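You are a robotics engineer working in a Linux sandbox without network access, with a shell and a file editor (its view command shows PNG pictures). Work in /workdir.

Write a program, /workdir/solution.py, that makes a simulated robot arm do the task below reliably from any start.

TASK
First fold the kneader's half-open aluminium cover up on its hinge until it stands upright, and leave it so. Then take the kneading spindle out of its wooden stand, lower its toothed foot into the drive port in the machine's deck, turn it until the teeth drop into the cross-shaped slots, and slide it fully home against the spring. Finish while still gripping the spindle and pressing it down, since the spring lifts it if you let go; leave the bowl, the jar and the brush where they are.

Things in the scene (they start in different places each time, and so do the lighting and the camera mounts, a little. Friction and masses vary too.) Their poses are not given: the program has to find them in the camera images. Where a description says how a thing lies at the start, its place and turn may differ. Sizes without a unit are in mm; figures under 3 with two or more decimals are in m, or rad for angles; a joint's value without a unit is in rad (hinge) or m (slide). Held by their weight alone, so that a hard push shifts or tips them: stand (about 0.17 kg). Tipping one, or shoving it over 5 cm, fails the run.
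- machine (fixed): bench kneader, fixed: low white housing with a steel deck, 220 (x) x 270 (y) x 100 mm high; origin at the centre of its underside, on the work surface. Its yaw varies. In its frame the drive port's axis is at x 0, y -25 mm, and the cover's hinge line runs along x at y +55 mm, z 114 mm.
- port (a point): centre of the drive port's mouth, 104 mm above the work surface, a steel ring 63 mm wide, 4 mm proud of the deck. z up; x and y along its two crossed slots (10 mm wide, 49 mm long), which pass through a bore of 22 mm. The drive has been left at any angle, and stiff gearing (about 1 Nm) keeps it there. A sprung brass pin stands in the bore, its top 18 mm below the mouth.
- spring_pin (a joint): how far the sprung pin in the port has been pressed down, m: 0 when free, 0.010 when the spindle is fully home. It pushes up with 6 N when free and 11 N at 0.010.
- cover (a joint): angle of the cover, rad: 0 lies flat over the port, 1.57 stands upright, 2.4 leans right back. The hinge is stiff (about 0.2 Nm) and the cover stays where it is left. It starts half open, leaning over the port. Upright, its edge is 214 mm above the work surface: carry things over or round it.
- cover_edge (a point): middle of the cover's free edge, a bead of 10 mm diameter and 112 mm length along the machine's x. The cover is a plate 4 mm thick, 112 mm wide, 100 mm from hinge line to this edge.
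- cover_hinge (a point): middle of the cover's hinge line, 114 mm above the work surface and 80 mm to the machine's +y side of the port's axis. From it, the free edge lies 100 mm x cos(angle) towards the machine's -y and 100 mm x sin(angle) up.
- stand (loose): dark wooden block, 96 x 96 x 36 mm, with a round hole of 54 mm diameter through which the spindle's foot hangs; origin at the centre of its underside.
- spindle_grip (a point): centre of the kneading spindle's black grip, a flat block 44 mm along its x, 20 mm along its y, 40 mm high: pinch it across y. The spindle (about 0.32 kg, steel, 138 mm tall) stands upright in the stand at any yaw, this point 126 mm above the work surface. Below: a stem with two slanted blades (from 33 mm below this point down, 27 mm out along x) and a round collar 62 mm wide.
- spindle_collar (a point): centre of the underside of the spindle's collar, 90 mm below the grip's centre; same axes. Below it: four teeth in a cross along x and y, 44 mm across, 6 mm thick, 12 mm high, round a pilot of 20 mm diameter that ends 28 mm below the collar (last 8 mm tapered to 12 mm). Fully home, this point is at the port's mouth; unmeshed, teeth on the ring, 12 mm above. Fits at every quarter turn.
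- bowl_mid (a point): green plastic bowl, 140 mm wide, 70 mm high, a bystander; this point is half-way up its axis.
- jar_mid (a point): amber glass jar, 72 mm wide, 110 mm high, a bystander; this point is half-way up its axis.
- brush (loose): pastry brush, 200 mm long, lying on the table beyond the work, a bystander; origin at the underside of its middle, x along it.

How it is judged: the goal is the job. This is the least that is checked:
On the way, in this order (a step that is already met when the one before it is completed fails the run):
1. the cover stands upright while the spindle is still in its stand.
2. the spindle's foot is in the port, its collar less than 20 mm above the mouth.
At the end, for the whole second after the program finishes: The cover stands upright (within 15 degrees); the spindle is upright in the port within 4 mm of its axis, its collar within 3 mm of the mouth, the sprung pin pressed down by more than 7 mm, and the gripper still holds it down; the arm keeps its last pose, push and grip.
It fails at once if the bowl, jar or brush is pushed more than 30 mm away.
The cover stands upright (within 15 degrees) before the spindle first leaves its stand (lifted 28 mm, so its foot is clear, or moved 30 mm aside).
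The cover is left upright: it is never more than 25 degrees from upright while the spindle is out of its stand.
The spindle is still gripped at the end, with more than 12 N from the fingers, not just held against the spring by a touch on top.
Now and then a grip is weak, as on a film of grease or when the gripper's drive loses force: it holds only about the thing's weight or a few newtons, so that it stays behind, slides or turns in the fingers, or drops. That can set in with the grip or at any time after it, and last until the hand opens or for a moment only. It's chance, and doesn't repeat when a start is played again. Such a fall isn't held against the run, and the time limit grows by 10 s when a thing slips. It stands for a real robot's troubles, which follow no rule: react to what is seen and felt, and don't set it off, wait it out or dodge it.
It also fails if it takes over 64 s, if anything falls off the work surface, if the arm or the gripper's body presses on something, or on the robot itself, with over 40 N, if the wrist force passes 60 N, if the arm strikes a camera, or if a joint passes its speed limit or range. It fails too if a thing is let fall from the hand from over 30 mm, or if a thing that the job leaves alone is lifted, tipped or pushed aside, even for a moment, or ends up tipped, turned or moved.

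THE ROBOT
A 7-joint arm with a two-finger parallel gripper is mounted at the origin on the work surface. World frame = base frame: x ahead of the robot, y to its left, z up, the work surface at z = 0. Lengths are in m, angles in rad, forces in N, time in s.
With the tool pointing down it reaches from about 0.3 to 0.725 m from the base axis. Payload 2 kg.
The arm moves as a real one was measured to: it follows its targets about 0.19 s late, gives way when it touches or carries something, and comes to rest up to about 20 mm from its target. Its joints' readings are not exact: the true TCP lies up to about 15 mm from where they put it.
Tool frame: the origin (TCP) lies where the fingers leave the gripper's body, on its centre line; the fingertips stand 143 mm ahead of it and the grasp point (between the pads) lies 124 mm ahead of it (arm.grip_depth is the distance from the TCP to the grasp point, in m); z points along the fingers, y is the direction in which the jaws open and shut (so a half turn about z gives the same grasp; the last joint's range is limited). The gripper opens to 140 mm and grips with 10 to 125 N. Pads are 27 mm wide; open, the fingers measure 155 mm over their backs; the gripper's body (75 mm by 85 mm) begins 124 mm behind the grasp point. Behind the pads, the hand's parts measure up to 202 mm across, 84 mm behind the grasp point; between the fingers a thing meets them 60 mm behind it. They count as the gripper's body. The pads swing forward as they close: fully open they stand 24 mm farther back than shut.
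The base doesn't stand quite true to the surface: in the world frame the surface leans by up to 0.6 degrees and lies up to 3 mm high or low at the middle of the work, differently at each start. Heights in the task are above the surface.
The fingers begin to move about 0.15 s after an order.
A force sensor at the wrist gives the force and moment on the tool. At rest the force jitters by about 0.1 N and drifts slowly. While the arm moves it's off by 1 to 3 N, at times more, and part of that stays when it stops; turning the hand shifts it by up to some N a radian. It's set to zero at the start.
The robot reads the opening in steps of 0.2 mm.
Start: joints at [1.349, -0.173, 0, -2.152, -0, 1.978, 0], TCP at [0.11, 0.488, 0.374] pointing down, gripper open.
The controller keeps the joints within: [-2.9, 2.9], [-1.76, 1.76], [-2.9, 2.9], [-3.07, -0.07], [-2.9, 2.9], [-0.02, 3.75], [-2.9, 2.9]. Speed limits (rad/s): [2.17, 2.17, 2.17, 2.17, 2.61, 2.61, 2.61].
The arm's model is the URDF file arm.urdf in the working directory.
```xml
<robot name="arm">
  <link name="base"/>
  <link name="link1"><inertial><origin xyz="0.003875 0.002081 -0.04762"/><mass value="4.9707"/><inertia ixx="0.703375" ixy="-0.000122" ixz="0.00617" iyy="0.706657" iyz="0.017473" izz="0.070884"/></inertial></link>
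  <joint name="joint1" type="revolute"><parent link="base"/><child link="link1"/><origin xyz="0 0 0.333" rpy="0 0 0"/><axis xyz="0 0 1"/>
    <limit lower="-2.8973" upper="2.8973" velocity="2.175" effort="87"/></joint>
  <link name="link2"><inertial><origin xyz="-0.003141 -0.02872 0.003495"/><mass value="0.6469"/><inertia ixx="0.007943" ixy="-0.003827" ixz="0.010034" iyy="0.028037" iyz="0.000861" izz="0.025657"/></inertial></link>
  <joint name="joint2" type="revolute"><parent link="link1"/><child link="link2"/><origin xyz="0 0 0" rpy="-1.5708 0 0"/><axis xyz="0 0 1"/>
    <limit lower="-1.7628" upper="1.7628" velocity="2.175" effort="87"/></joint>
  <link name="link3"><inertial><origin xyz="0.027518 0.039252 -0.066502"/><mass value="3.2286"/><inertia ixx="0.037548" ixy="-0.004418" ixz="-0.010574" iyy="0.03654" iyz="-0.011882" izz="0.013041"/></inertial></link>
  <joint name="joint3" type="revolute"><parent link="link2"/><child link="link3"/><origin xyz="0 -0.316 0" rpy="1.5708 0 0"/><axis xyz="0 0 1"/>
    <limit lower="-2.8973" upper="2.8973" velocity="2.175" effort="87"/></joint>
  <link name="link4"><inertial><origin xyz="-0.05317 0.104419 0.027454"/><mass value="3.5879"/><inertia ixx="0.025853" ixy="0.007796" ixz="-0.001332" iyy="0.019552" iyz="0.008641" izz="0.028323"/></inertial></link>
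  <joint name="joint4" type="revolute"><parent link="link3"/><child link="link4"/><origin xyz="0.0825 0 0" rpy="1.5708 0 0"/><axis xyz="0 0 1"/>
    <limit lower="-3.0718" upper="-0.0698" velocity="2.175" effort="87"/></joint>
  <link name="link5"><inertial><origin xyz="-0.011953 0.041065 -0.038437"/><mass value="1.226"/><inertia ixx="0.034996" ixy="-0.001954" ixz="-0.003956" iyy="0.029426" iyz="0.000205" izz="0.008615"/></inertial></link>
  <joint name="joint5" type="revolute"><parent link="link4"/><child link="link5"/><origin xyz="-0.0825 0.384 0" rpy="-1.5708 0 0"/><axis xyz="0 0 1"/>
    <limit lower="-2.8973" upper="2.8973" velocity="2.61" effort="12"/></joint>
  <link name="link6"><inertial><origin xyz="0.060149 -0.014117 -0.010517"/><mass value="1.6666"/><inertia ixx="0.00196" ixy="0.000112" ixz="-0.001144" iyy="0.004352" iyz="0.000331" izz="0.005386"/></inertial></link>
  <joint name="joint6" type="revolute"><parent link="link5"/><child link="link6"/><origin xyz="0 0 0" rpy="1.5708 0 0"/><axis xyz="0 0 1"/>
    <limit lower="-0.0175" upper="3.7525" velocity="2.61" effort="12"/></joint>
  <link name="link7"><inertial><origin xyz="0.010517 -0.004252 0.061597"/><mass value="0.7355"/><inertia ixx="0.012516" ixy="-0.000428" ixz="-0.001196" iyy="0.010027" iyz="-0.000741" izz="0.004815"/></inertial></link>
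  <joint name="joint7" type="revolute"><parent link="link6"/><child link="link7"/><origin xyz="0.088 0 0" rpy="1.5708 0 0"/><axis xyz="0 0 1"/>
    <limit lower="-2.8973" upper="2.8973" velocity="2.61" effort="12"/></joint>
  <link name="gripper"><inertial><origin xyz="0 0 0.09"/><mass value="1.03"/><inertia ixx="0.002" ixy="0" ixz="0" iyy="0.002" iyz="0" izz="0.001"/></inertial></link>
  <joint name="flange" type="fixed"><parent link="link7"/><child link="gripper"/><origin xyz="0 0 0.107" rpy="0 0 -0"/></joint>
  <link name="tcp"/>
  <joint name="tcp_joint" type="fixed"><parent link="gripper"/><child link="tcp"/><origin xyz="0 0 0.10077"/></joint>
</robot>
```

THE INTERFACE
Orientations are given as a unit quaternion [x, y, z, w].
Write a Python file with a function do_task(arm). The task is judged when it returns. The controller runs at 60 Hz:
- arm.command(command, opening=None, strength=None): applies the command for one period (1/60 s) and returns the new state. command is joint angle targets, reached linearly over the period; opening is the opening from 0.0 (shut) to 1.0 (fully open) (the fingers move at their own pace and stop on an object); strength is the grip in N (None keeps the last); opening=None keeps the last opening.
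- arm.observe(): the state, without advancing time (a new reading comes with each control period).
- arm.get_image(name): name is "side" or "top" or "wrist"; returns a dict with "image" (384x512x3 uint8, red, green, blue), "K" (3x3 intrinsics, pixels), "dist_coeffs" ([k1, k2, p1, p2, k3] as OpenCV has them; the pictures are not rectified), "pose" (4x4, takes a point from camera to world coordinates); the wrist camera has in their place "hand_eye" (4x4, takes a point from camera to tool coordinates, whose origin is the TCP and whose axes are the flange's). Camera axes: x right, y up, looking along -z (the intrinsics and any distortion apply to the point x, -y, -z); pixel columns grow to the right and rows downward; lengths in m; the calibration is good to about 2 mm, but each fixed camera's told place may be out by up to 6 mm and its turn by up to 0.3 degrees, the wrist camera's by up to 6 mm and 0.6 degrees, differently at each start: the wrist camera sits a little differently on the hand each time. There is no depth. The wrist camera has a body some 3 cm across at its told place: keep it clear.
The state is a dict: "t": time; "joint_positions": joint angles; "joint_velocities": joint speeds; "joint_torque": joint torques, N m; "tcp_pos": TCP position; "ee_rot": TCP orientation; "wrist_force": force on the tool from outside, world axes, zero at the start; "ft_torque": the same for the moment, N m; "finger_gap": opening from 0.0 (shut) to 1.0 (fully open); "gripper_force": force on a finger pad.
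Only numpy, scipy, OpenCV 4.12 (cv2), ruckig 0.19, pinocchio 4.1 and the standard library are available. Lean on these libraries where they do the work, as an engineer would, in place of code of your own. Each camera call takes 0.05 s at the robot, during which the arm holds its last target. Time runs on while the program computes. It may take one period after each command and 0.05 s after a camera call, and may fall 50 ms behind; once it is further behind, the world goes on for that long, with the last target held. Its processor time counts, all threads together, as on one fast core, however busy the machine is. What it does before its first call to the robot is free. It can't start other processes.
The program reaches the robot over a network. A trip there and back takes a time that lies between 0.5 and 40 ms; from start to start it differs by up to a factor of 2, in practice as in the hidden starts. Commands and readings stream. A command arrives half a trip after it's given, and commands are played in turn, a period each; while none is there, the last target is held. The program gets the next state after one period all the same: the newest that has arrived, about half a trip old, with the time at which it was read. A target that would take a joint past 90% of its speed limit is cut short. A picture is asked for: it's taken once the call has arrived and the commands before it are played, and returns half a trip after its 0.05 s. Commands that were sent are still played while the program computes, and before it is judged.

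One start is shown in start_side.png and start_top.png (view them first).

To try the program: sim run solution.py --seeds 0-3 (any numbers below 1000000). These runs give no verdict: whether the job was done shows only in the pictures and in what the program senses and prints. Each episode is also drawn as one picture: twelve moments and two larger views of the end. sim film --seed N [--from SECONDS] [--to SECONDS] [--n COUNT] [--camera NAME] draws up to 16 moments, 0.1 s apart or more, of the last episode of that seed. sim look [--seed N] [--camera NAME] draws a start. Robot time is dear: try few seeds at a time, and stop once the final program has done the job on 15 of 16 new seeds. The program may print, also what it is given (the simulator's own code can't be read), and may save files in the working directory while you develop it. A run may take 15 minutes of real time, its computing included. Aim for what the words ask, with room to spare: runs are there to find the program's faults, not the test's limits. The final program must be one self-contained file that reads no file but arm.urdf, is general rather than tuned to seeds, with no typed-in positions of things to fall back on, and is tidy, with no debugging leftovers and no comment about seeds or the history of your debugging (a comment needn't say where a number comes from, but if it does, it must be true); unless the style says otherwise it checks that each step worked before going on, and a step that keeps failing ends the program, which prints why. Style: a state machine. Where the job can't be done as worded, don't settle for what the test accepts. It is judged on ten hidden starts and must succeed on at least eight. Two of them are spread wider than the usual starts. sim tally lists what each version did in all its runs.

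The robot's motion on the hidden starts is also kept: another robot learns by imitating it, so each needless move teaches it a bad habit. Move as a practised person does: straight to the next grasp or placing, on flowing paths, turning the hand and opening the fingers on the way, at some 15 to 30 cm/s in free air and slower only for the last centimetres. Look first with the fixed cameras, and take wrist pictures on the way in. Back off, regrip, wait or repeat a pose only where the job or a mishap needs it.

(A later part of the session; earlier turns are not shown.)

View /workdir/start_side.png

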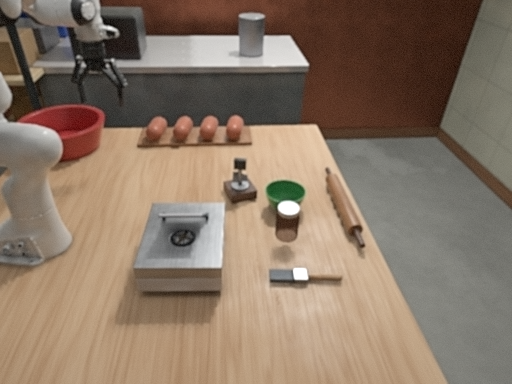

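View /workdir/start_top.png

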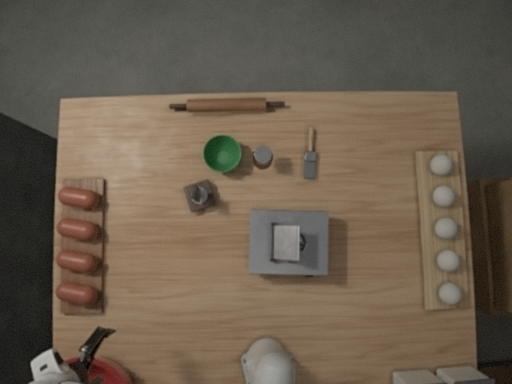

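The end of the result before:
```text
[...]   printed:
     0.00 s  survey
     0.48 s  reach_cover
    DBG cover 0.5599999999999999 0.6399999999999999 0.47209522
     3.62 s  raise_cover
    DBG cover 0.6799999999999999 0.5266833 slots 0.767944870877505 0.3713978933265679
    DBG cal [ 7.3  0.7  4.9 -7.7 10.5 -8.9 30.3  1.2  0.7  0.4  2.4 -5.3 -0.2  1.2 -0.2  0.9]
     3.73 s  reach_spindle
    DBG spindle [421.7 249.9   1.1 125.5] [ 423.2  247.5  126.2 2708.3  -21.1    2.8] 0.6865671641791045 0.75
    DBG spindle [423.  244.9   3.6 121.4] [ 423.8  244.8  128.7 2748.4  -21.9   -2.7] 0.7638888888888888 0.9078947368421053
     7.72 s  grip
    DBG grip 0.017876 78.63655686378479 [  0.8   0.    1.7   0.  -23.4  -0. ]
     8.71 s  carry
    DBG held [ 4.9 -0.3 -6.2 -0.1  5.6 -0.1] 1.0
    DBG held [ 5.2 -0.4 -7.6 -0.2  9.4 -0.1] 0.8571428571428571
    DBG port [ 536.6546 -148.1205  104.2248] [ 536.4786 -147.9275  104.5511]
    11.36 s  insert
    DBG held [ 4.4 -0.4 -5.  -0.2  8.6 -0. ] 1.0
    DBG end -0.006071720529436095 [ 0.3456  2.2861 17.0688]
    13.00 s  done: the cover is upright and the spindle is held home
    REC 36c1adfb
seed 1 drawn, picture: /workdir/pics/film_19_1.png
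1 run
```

View /workdir/pics/log.png

View /workdir/pics/shots.png

View /workdir/pics/film_19_1.png

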